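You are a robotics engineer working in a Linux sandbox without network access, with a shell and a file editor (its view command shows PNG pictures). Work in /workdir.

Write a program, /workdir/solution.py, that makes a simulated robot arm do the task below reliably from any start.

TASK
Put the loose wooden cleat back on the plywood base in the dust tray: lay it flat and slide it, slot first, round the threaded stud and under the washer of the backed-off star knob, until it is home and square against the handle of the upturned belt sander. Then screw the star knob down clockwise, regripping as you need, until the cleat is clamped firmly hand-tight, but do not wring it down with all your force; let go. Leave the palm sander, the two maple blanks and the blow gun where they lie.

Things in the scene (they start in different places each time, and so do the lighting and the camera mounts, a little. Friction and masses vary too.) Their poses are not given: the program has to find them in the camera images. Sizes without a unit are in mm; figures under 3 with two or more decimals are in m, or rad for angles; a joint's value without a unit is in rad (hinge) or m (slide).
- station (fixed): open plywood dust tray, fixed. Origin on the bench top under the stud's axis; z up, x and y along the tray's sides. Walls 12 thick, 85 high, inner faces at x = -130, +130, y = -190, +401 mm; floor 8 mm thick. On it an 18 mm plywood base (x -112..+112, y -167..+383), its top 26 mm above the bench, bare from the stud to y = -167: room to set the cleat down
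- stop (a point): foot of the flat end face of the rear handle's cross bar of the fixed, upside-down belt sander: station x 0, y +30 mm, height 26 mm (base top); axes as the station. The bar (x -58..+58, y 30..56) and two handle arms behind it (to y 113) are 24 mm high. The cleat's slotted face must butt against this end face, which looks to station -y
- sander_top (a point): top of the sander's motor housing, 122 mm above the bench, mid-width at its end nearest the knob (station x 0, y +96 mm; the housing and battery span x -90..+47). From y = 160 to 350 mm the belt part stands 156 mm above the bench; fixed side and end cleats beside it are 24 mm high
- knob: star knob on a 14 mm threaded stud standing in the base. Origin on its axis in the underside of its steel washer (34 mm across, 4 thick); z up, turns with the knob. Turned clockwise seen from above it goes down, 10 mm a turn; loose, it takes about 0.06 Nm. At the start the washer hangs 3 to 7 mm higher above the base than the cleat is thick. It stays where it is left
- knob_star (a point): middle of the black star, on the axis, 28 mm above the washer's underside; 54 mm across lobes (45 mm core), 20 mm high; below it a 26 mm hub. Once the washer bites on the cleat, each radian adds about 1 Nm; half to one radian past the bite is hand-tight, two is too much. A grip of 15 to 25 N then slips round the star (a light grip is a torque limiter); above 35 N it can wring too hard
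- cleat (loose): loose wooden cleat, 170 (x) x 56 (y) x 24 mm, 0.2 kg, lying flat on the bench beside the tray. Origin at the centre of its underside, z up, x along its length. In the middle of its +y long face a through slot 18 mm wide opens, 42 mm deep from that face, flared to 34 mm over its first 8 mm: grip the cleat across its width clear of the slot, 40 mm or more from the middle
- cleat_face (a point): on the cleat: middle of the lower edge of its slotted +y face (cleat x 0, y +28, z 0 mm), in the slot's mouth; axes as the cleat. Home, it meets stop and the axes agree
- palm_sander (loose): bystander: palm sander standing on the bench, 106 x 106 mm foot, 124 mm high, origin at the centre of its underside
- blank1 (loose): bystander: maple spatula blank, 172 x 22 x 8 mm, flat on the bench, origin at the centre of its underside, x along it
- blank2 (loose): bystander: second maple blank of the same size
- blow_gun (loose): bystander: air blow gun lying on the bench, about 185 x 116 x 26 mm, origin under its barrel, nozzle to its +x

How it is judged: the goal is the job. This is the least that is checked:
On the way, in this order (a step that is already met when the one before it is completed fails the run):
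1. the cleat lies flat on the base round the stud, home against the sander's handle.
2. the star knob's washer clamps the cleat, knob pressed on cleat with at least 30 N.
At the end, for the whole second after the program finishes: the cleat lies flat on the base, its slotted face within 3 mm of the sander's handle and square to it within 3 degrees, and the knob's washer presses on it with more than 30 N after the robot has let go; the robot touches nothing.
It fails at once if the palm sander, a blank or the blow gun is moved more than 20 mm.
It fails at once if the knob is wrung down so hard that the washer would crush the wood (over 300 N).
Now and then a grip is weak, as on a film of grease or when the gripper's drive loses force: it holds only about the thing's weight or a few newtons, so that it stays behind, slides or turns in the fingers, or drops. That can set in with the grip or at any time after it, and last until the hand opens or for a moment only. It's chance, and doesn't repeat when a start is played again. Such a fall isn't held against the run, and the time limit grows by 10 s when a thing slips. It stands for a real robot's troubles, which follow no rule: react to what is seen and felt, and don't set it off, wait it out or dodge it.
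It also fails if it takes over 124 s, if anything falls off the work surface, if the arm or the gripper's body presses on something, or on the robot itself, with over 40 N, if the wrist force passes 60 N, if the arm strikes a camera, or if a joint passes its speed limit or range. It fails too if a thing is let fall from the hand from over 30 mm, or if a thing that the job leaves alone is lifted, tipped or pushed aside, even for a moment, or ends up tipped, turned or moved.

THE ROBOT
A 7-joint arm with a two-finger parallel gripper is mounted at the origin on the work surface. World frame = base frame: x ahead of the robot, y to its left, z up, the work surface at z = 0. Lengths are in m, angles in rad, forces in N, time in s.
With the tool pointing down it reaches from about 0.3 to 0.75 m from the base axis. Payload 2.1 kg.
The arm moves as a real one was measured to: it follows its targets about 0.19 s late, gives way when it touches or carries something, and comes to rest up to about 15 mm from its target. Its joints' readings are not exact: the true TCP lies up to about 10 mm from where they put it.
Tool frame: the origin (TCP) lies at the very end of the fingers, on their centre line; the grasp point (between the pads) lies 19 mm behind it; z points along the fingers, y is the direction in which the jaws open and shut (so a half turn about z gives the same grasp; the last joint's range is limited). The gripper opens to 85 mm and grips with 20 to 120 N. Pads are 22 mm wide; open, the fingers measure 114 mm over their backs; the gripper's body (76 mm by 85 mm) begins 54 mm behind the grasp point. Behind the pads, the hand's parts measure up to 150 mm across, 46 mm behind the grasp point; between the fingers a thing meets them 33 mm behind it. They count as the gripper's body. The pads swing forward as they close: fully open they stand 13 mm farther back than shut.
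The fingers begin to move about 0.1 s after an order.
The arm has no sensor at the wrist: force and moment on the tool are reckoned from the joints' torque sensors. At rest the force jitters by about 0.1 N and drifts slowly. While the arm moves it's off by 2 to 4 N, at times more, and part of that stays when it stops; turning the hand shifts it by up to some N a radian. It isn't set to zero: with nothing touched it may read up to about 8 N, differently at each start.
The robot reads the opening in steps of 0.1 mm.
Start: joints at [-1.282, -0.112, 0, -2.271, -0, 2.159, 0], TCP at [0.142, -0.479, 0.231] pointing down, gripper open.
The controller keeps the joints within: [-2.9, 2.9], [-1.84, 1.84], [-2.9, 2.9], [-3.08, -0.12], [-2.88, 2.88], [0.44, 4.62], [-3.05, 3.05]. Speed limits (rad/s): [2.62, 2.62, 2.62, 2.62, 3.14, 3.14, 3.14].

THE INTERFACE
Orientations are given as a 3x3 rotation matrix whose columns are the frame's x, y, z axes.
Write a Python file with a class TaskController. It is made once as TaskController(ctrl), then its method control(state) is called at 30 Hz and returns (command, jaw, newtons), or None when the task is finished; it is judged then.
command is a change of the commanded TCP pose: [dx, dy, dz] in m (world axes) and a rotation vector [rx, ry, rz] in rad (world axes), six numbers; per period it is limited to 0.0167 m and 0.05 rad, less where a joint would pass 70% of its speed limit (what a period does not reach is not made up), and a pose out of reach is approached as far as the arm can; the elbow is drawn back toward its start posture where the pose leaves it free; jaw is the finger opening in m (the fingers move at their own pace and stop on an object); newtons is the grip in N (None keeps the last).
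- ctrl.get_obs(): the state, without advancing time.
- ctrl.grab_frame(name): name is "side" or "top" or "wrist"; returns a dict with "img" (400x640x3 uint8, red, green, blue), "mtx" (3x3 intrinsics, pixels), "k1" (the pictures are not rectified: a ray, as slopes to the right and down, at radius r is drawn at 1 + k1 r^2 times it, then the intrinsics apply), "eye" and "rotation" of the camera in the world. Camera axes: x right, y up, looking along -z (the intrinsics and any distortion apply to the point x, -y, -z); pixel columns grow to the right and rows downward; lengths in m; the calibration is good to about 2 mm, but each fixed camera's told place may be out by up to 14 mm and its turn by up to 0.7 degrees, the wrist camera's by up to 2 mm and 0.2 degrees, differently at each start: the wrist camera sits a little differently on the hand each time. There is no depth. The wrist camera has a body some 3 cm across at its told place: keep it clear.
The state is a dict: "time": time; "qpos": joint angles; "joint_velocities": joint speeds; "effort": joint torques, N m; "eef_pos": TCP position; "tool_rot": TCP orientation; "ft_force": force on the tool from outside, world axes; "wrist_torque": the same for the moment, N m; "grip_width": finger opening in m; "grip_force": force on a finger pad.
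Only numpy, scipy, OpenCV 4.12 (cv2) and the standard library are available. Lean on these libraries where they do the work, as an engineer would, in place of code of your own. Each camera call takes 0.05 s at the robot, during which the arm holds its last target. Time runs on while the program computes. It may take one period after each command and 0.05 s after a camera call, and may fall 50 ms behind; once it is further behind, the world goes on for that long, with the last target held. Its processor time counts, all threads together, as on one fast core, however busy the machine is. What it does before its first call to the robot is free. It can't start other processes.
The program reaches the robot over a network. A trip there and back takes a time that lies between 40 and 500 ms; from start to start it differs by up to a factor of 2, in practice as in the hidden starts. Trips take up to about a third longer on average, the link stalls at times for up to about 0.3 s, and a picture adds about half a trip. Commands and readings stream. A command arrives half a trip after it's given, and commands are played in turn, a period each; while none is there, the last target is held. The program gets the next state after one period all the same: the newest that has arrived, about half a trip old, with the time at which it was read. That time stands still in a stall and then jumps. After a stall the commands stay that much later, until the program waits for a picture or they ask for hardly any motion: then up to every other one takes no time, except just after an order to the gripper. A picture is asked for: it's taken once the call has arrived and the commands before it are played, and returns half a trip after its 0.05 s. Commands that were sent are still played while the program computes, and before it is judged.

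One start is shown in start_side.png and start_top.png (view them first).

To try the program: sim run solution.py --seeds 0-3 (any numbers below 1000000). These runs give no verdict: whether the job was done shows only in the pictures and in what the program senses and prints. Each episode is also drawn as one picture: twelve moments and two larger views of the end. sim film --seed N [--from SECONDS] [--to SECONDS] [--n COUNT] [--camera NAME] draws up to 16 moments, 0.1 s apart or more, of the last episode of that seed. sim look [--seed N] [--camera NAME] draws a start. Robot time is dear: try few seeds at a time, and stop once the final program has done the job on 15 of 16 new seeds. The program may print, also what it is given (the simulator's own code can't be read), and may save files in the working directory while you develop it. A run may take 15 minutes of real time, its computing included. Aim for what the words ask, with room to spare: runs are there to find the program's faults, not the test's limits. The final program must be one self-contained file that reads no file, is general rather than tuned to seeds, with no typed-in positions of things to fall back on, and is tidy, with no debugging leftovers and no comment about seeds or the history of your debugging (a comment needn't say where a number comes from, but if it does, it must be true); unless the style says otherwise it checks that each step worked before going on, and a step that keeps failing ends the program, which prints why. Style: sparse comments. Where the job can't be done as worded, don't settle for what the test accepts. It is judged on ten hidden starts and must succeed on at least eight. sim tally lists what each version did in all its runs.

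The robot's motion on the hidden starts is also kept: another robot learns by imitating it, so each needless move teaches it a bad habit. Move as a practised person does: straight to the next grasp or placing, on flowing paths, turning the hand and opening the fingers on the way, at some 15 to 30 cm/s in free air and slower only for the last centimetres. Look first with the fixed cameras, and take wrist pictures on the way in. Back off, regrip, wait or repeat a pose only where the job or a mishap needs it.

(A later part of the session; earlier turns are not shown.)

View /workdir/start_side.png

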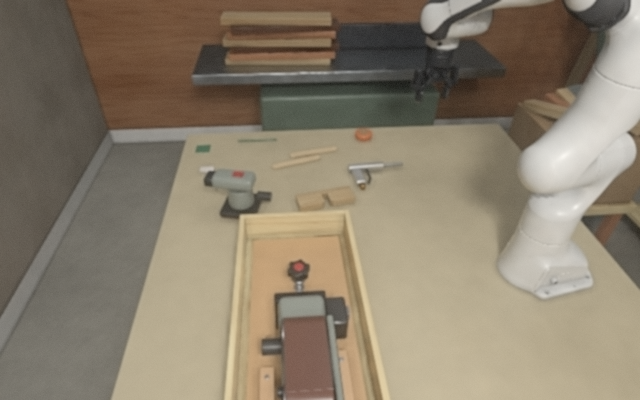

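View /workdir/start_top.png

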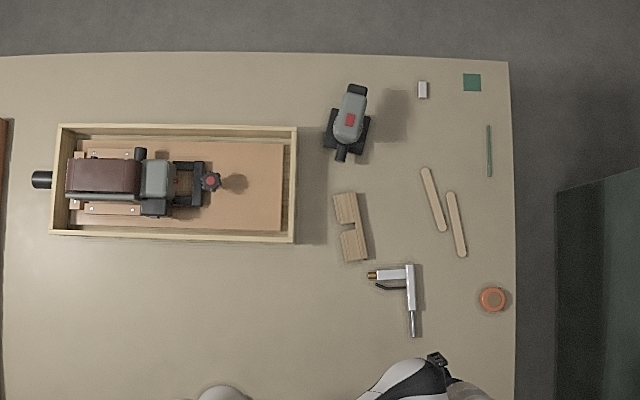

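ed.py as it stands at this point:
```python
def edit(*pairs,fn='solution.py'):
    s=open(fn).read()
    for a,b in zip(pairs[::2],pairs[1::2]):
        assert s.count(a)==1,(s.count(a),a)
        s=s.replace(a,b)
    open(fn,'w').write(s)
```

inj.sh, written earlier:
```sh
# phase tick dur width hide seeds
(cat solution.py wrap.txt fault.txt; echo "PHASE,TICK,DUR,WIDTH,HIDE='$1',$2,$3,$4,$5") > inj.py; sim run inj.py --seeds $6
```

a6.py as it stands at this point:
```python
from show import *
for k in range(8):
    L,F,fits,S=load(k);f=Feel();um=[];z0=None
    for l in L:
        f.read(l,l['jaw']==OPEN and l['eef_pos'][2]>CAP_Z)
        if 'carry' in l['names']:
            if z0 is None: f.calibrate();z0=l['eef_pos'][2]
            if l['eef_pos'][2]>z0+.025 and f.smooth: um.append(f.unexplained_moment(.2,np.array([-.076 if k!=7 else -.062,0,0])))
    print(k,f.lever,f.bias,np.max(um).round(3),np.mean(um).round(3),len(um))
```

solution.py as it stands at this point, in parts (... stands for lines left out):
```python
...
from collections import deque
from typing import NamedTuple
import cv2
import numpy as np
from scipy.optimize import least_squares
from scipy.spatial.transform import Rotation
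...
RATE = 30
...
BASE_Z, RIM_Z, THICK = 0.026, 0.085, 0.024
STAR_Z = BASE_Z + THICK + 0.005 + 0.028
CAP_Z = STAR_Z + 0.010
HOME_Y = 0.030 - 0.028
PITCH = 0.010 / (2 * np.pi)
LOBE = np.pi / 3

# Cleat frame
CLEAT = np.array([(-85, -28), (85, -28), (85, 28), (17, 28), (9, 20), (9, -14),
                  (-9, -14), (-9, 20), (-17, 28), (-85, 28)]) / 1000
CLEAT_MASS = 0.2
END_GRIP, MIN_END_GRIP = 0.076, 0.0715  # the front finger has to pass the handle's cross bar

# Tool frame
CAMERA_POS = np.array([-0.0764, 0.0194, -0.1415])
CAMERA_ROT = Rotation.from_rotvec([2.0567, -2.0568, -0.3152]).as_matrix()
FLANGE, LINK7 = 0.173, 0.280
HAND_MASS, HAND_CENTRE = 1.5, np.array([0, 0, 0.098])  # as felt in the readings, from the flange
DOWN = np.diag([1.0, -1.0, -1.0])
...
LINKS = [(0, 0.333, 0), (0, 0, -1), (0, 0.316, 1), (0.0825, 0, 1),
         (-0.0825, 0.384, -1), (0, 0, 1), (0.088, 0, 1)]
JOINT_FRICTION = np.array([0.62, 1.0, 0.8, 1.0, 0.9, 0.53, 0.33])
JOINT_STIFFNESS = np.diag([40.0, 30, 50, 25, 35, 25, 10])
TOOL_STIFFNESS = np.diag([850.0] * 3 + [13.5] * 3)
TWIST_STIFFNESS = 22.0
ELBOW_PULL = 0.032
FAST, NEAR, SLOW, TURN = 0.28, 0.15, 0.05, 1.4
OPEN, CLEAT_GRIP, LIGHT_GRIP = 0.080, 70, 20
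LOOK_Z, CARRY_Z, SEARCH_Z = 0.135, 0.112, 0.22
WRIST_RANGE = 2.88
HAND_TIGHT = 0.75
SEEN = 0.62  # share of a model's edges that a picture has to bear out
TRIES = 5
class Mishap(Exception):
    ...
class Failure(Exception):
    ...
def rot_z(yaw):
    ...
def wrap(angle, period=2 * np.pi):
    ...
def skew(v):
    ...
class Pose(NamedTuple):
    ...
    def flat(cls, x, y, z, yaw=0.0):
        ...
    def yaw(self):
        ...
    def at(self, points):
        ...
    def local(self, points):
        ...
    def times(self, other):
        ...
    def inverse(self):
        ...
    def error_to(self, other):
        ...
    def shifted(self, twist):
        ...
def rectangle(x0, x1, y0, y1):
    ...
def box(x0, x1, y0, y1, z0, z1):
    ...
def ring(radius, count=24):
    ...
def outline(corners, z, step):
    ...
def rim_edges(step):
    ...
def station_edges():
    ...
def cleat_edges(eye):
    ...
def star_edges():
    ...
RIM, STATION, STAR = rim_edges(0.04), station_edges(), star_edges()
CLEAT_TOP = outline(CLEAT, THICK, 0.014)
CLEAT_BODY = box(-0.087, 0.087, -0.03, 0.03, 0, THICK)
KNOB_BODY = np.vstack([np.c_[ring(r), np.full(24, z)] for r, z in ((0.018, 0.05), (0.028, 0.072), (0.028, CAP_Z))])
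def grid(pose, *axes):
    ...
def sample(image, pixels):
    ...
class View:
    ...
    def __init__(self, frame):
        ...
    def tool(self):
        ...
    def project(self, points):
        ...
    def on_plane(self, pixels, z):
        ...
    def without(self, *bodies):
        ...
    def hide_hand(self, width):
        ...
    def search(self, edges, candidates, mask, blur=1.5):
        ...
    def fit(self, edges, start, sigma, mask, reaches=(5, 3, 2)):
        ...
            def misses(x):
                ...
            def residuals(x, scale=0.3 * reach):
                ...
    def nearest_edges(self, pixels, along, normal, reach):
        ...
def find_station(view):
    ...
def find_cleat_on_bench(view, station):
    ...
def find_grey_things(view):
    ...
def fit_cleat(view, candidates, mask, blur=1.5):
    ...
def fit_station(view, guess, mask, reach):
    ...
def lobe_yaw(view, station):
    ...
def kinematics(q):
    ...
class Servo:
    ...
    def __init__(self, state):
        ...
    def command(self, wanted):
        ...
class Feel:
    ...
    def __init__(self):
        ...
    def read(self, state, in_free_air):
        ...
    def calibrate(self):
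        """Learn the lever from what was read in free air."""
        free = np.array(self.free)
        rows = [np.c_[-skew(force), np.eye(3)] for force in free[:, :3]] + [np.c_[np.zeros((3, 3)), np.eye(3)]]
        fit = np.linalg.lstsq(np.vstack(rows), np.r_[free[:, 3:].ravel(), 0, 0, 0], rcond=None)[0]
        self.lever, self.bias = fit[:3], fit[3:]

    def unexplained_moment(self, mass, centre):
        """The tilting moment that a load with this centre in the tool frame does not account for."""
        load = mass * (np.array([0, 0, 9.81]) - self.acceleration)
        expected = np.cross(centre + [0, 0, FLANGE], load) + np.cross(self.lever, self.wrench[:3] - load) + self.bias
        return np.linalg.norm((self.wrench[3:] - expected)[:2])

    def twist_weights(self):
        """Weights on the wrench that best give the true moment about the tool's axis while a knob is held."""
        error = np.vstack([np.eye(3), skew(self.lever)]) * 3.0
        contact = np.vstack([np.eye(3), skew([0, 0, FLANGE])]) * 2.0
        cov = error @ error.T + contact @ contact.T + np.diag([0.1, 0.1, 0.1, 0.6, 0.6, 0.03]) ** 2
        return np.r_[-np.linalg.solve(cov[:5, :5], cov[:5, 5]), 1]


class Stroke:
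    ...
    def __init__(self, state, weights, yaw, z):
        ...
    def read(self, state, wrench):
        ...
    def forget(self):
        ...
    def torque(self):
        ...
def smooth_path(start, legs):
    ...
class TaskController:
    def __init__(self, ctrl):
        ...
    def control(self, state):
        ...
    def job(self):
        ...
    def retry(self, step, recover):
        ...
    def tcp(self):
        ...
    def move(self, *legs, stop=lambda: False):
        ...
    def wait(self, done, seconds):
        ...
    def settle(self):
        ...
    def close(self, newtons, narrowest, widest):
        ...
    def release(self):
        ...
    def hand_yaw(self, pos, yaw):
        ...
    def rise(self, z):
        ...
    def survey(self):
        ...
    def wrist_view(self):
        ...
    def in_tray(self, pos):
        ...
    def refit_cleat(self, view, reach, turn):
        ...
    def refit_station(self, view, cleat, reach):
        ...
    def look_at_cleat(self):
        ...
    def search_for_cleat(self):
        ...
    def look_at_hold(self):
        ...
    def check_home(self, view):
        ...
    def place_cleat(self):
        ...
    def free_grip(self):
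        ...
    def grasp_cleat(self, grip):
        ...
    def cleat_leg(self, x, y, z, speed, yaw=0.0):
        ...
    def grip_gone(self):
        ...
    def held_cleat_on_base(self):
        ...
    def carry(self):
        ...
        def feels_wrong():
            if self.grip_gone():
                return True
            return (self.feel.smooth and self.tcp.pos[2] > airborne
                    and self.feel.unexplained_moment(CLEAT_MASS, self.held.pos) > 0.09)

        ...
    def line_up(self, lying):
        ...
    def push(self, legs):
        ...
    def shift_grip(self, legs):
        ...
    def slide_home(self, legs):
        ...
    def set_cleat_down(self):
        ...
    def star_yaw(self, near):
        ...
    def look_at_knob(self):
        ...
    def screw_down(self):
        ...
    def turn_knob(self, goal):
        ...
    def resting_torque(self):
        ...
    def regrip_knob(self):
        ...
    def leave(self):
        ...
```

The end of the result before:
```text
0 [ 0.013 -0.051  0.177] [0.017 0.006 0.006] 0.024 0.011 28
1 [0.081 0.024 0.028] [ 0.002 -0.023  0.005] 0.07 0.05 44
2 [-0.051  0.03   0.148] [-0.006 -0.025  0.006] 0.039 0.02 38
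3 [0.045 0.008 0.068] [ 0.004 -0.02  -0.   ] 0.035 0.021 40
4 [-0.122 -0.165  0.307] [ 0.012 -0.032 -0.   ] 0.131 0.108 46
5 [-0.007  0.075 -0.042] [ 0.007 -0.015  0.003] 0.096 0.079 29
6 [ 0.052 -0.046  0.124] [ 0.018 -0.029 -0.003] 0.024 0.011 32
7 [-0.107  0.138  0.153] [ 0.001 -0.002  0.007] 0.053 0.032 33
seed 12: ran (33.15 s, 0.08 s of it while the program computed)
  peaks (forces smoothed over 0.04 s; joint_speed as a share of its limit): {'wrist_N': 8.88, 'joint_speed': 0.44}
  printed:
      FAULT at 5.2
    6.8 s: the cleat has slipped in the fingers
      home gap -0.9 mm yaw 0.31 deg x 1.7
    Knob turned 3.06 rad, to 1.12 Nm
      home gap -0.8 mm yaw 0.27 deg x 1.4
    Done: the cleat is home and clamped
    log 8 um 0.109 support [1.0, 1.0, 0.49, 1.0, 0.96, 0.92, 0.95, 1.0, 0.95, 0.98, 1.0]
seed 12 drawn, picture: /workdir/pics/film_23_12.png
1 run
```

```bash
cd /workdir; python3 - <<'E'
from ed import edit
s=open('solution.py').read()
i=s.index('    def unexplained_moment');j=s.index('    def twist_weights')
s=s[:i]+'''    def unexplained_moment(self, masses, centre):
        """The tilting moment that no load in this range of masses, centred here in the tool frame, accounts for."""
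        felt = (self.wrench[3:] - np.cross(self.lever, self.wrench[:3]) - self.bias)[:2]
        per_kg = np.cross(centre + [0, 0, FLANGE] - self.lever, [0, 0, 9.81] - self.acceleration)[:2]
        return np.linalg.norm(felt - per_kg * np.clip(felt @ per_kg / (per_kg @ per_kg), *masses))

'''+s[j:]
open('solution.py','w').write(s)
edit('CLEAT_MASS = 0.2','CLEAT_MASS = (0.15, 0.28)','self.held.pos) > 0.09','self.held.pos) > 0.065')
edit('um.append(f.unexplained_moment(.2,np.array([-.076 if k!=7 else -.062,0,0])))','um.append([f.unexplained_moment(m,np.array([-.076 if k!=7 else -.062,0,0])) for m in [CLEAT_MASS]+[(x,x) for x in np.arange(.14,.32,.01)]])','np.max(um).round(3),np.mean(um).round(3)','np.max(um,0)[0].round(3),.14+.01*np.mean(um,0)[1:].argmin()','range(8)','range(9)',fn='a6.py')
E
python3 a6.py; sim film --seed 12 --from 5 --to 12.5 --n 16 --camera side
```

```text
0 [ 0.013 -0.051  0.177] [0.017 0.006 0.006] 0.016 0.2 28
1 [0.081 0.024 0.028] [ 0.002 -0.023  0.005] 0.028 0.23 44
2 [-0.051  0.03   0.148] [-0.006 -0.025  0.006] 0.037 0.22000000000000003 38
3 [0.045 0.008 0.068] [ 0.004 -0.02  -0.   ] 0.024 0.21000000000000002 40
4 [-0.122 -0.165  0.307] [ 0.012 -0.032 -0.   ] 0.028 0.26 46
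5 [-0.007  0.075 -0.042] [ 0.007 -0.015  0.003] 0.032 0.27 29
6 [ 0.052 -0.046  0.124] [ 0.018 -0.029 -0.003] 0.015 0.21000000000000002 32
7 [-0.107  0.138  0.153] [ 0.001 -0.002  0.007] 0.019 0.22000000000000003 33
8 [ 0.064 -0.175 -0.239] [ 0.047 -0.028 -0.007] 0.047 0.18000000000000002 39
picture: /workdir/pics/part_0_12.png
```

View /workdir/pics/part_0_12.png

```bash
cd /workdir; python3 show.py 8; cp pics/w.png pics/w8.png
```

View /workdir/pics/w8.png

View /workdir/pics/p.png

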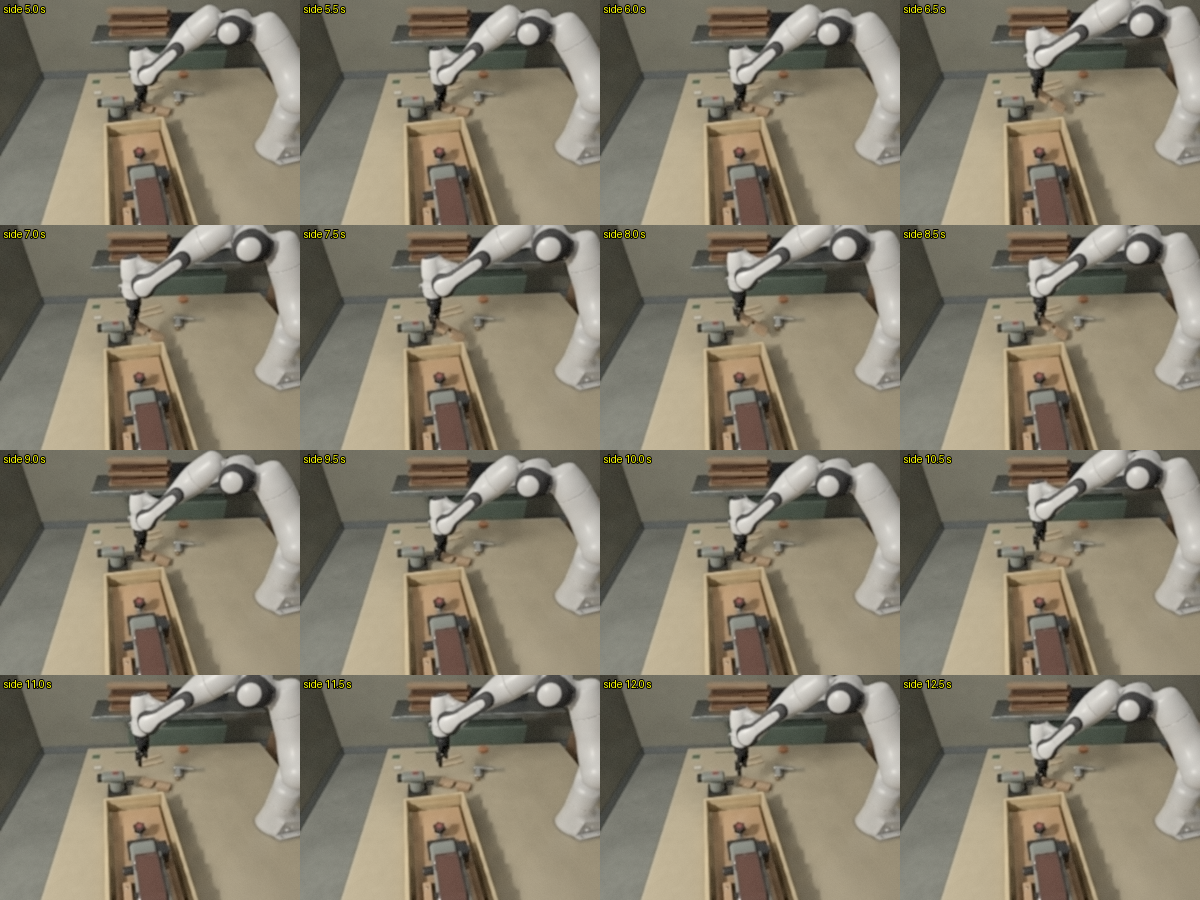

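```text
lever [ 0.061 -0.176 -0.232]
0.0 place_cleat/look_at_cleat/move; 2.5 place_cleat/grasp_cleat/move; 4.5 place_cleat/grasp_cleat/close/wait; 5.2 place_cleat/carry/move; 6.2 place_cleat/carry/look_at_hold; 6.8 set_cleat_down/move; 8.8 set_cleat_down/release/wait; 9.4 place_cleat/look_at_cleat/move; 10.3 place_cleat/grasp_cleat/move; 12.3 place_cleat/grasp_cleat/close/wait; 12.9 place_cleat/carry/move; 14.7 place_cleat/carry/look_at_hold; 15.3 place_cleat/carry/move; 15.9 place_cleat/carry/look_at_hold; 16.5 place_cleat/slide_home/push/move; 19.6 place_cleat/slide_home/push/settle/wait; 19.9 place_cleat/slide_home/release/wait; 20.5 place_cleat/look_at_knob/move; 23.1 screw_down/move; 24.6 screw_down/close/wait; 25.3 screw_down/turn_knob; 28.7 screw_down/resting_torque; 29.5 release/wait; 30.3 move; 30.9 ;
```

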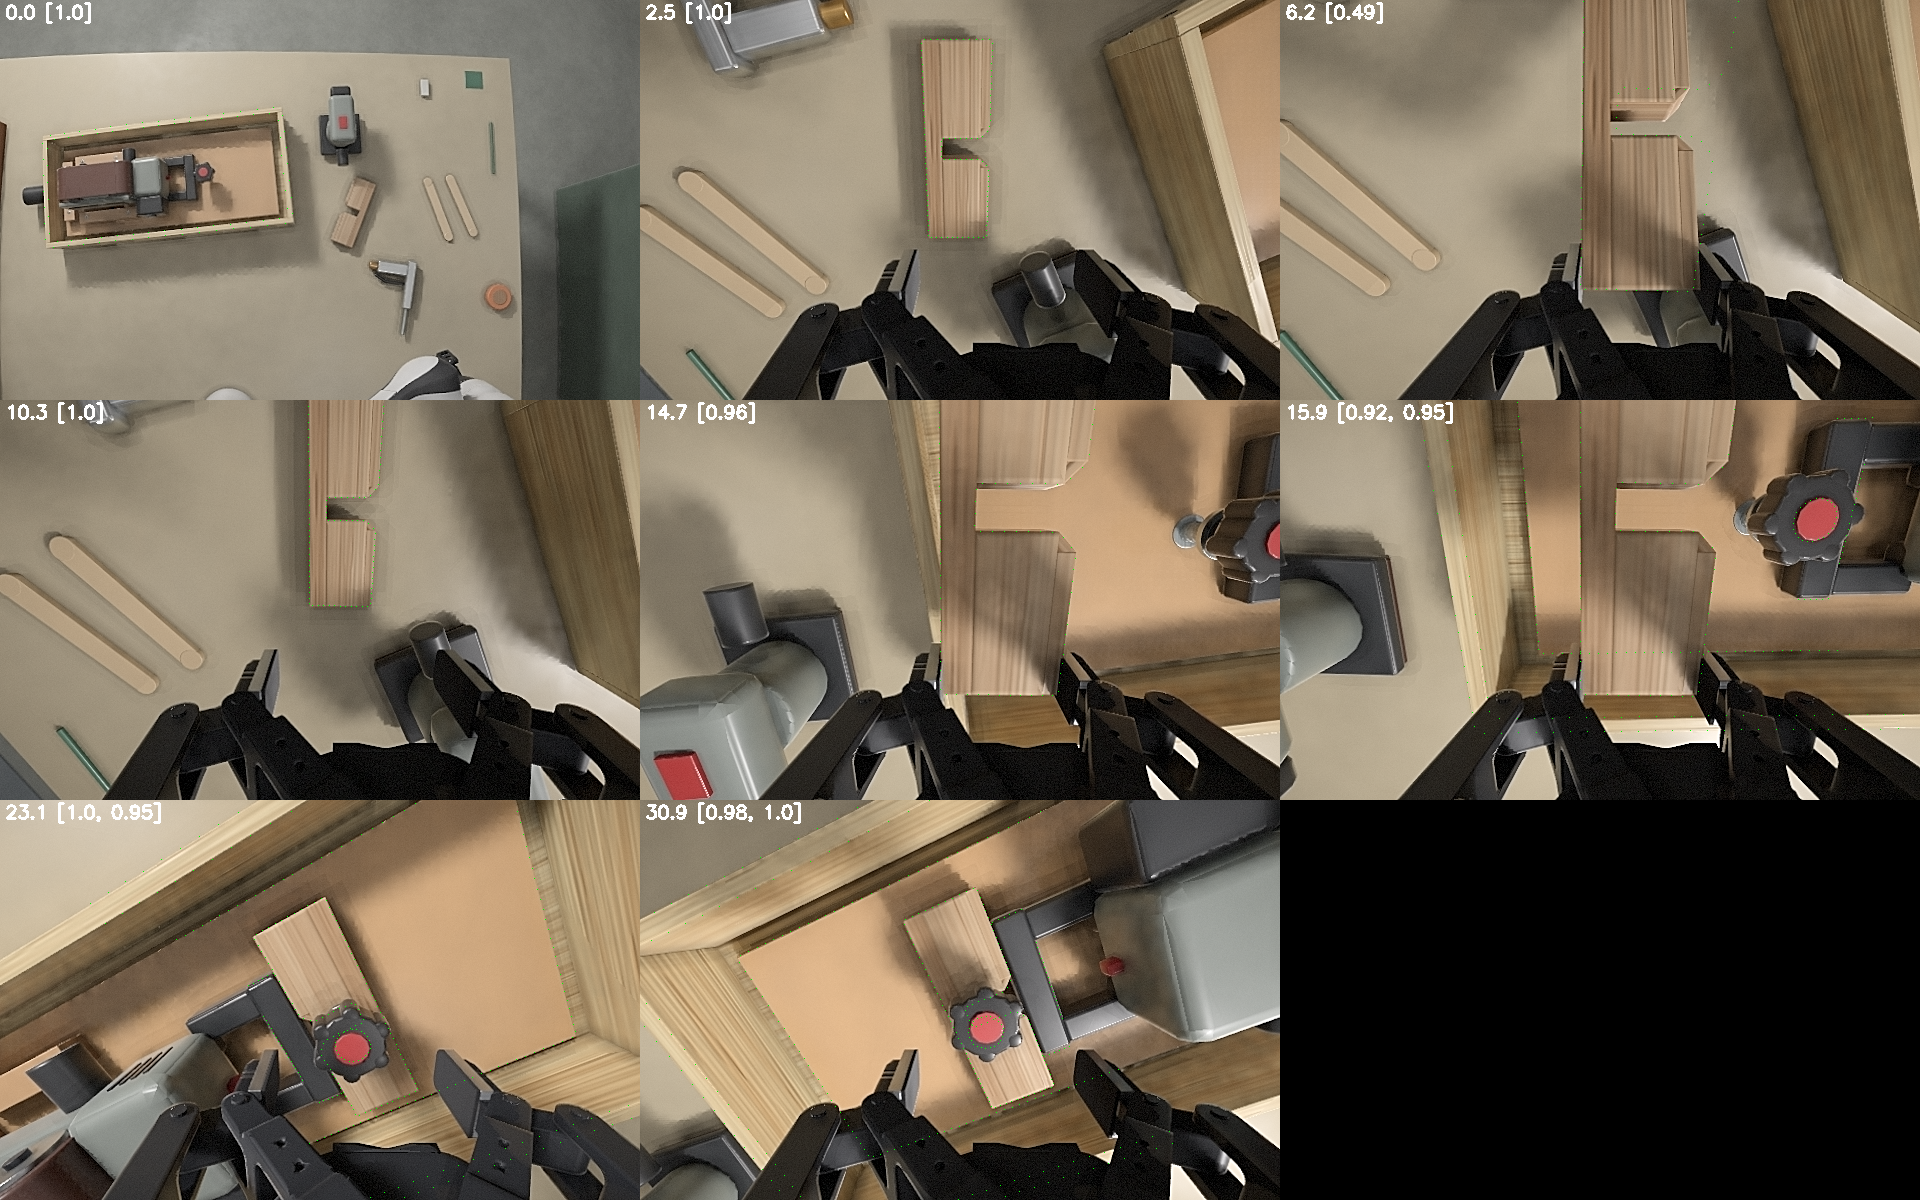

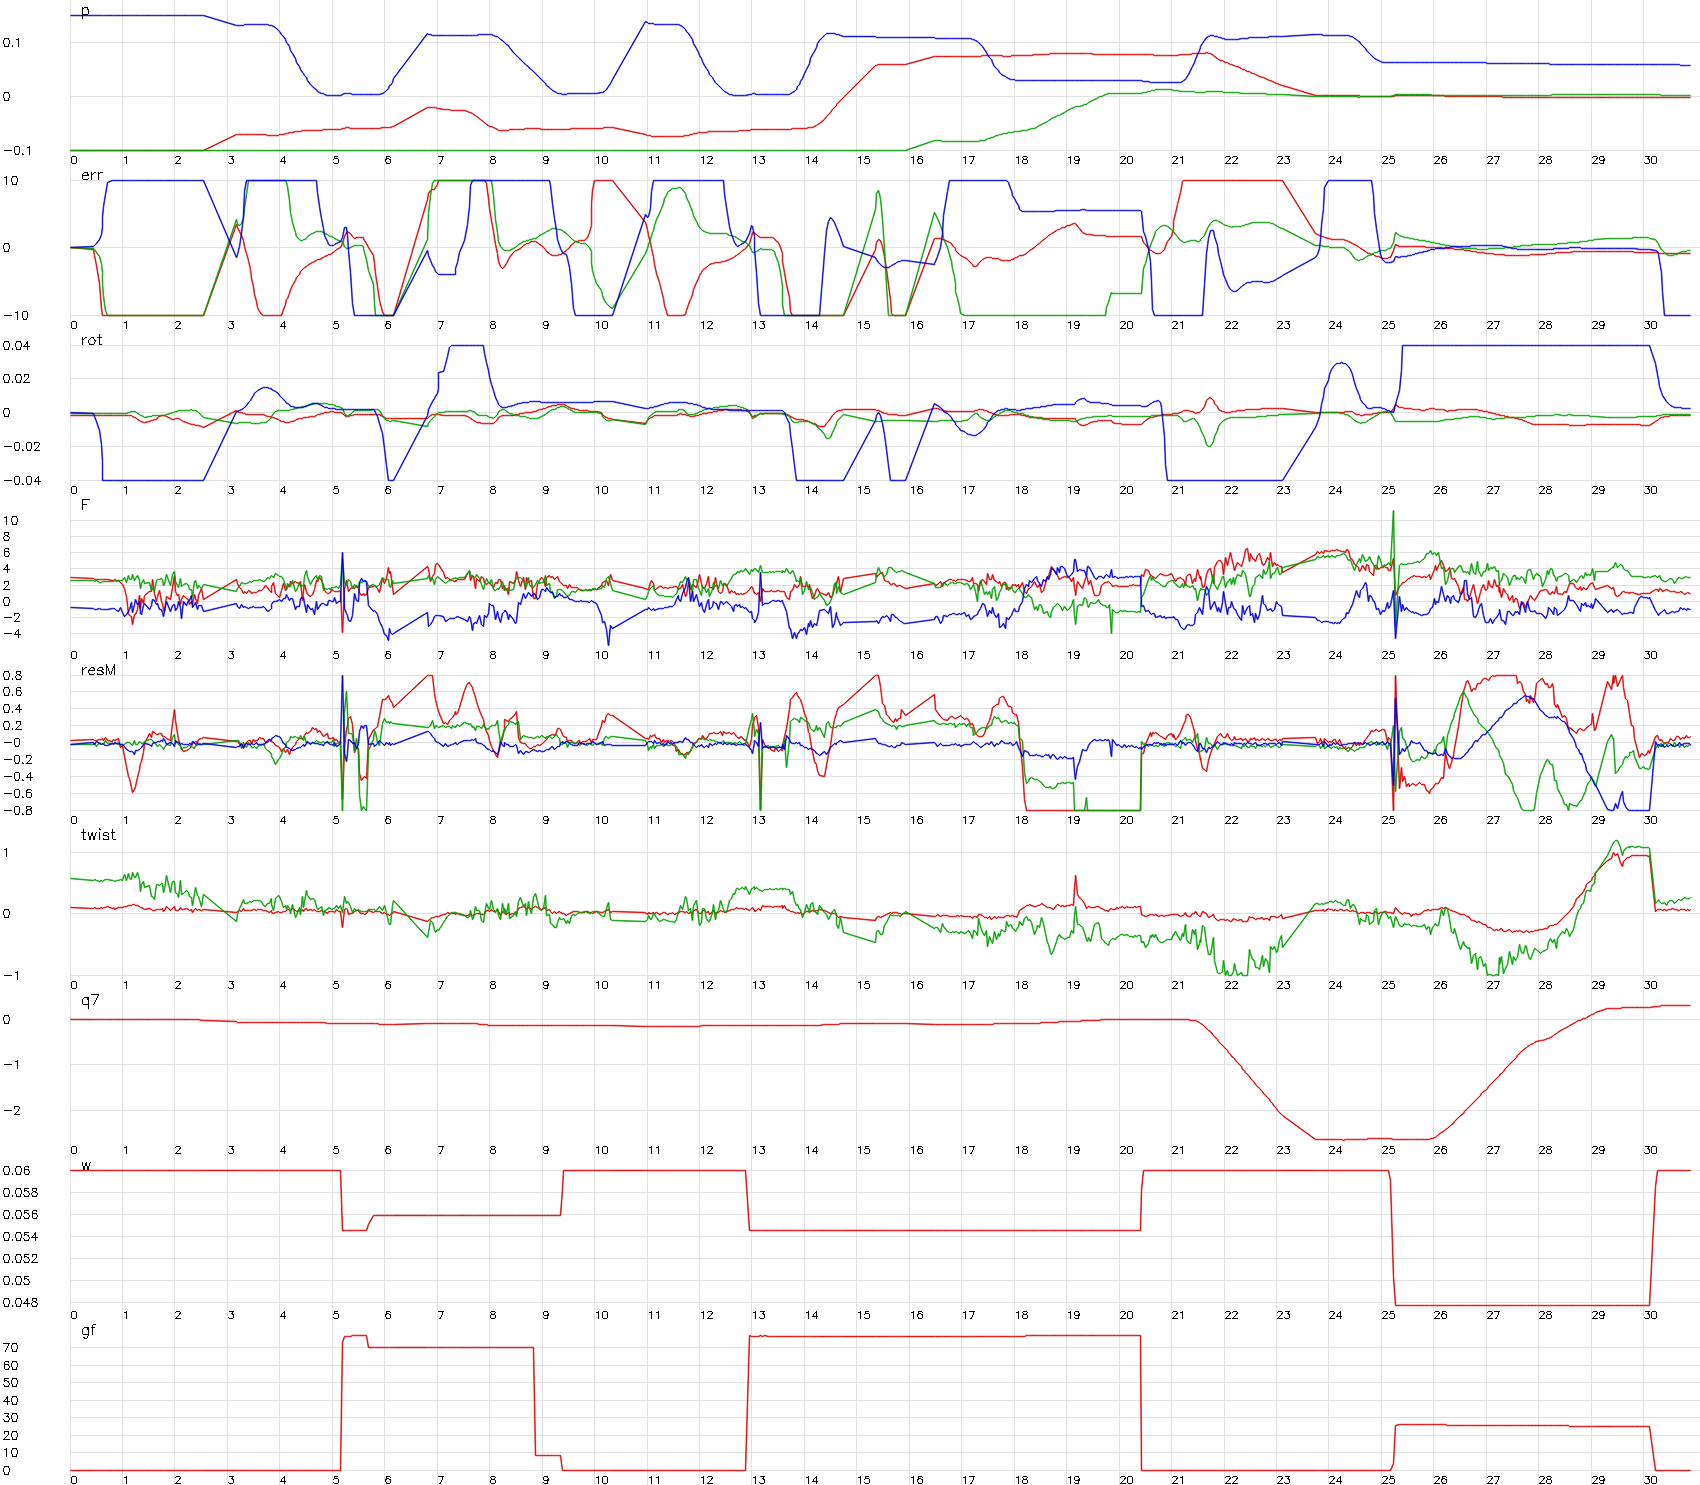

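```bash
cd /workdir; r(){ echo "== $*"; bash inj.sh $* | grep -v -e drawn -e '^1 run' -e printed; }; r carry 1 999 .05594 1 13; r carry 25 999 .05594 1 14; r carry 42 999 .05594 1 15; r carry 58 6 .058 1 16; r slide_home 45 999 .0562 1 17; r turn_knob 60 999 .052 0 18
```

```text
== carry 1 999 .05594 1 13
seed 13: ran (29.87 s, 0.14 s of it while the program computed)
  peaks (forces smoothed over 0.04 s; joint_speed as a share of its limit): {'wrist_N': 8.48, 'joint_speed': 0.43}
      FAULT at 4.5667
    5.8 s: the cleat has slipped in the fingers
      home gap -0.8 mm yaw 0.46 deg x 1.3
    Knob turned 3.07 rad, to 1.19 Nm
      home gap 0.4 mm yaw 0.07 deg x 1.0
    Done: the cleat is home and clamped
    log 9 um 0.083 support [1.0, 1.0, 0.28, 1.0, 0.84, 0.98, 0.88, 1.0, 0.94, 0.97]
== carry 25 999 .05594 1 14
seed 14: ran (14.74 s, 0.59 s of it while the program computed)
  peaks (forces smoothed over 0.04 s; joint_speed as a share of its limit): {'wrist_N': 24.2, 'joint_speed': 0.22}
      FAULT at 6.2167
    7.5 s: the cleat has slipped in the fingers
    10.9 s: the cleat is not where it was expected
    Stopped: the cleat is not to be seen lying flat
    log 10 um 0.098 support [0.88, 1.0, 0.46, 0.3, 0.06, 0.31]
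== carry 42 999 .05594 1 15
seed 15: ran (14.93 s, 0.22 s of it while the program computed)
  peaks (forces smoothed over 0.04 s; joint_speed as a share of its limit): {'wrist_N': 27.58, 'joint_speed': 0.27}
      FAULT at 6.5667
    8.0 s: the cleat has slipped in the fingers
    11.2 s: the cleat is not where it was expected
    Stopped: the cleat is not to be seen lying flat
    log 11 um 0.072 support [1.0, 0.97, 0.15, 0.33, 0.08, 0.39]
== carry 58 6 .058 1 16
seed 16: ran (33.16 s, 0.43 s of it while the program computed)
  peaks (forces smoothed over 0.04 s; joint_speed as a share of its limit): {'wrist_N': 9.64, 'joint_speed': 0.44}
      FAULT at 7.125
    7.9 s: the cleat has slipped in the fingers
      home gap -0.6 mm yaw 0.28 deg x -2.5
    Knob turned 4.94 rad, to 1.17 Nm
      home gap -0.0 mm yaw 0.05 deg x -2.3
    Done: the cleat is home and clamped
    log 12 um 0.019 support [1.0, 1.0, 0.27, 0.06, 0.99, 0.97, 0.92, 0.9, 1.0, 0.89, 0.91]
== slide_home 45 999 .0562 1 17
seed 17: ran (24.52 s, 0.07 s of it while the program computed)
  peaks (forces smoothed over 0.04 s; joint_speed as a share of its limit): {'wrist_N': 9.51, 'joint_speed': 0.44}
      FAULT at 9.8667
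      home gap -0.8 mm yaw 1.38 deg x 1.8
    Knob turned 3.13 rad, to 0.96 Nm
      home gap 0.9 mm yaw 1.10 deg x 1.2
    Done: the cleat is home and clamped
    log 13 um 0.112 support [0.87, 0.99, 1.0, 0.95, 0.96, 1.0, 1.0, 0.86, 0.99]
== turn_knob 60 999 .052 0 18
seed 18: ran (34.46 s, 0.26 s of it while the program computed)
  peaks (forces smoothed over 0.04 s; joint_speed as a share of its limit): {'wrist_N': 9.19, 'joint_speed': 0.44}
      home gap -1.6 mm yaw 0.29 deg x 1.0
      FAULT at 20.8417
    21.2 s: the fingers slip round the star
      home gap -0.6 mm yaw -0.01 deg x 1.2
    Knob turned 1.58 rad, to 1.01 Nm
      home gap -0.5 mm yaw 0.32 deg x 0.9
    Done: the cleat is home and clamped
    log 14 um 0.033 support [1.0, 1.0, 0.96, 0.89, 0.92, 0.83, 0.97, 0.95, 0.97, 0.99, 0.99]
```

```bash
cd /workdir; python3 show.py 10 >/dev/null; cp pics/w.png pics/wa.png; python3 show.py 11 > /dev/null; python3 -c "
import cv2,numpy as np
cv2.imwrite('pics/w.png',np.vstack([cv2.imread('pics/wa.png'),cv2.imread('pics/w.png')]))"; sim film --seed 14 --from 6.3 --to 10.8 --n 16 --camera wrist;  sim film --seed 15 --from 6.5 --to 11 --n 16 --camera side
```

View /workdir/pics/w.png

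```text
picture: /workdir/pics/part_1_14.png
picture: /workdir/pics/part_2_15.png
```

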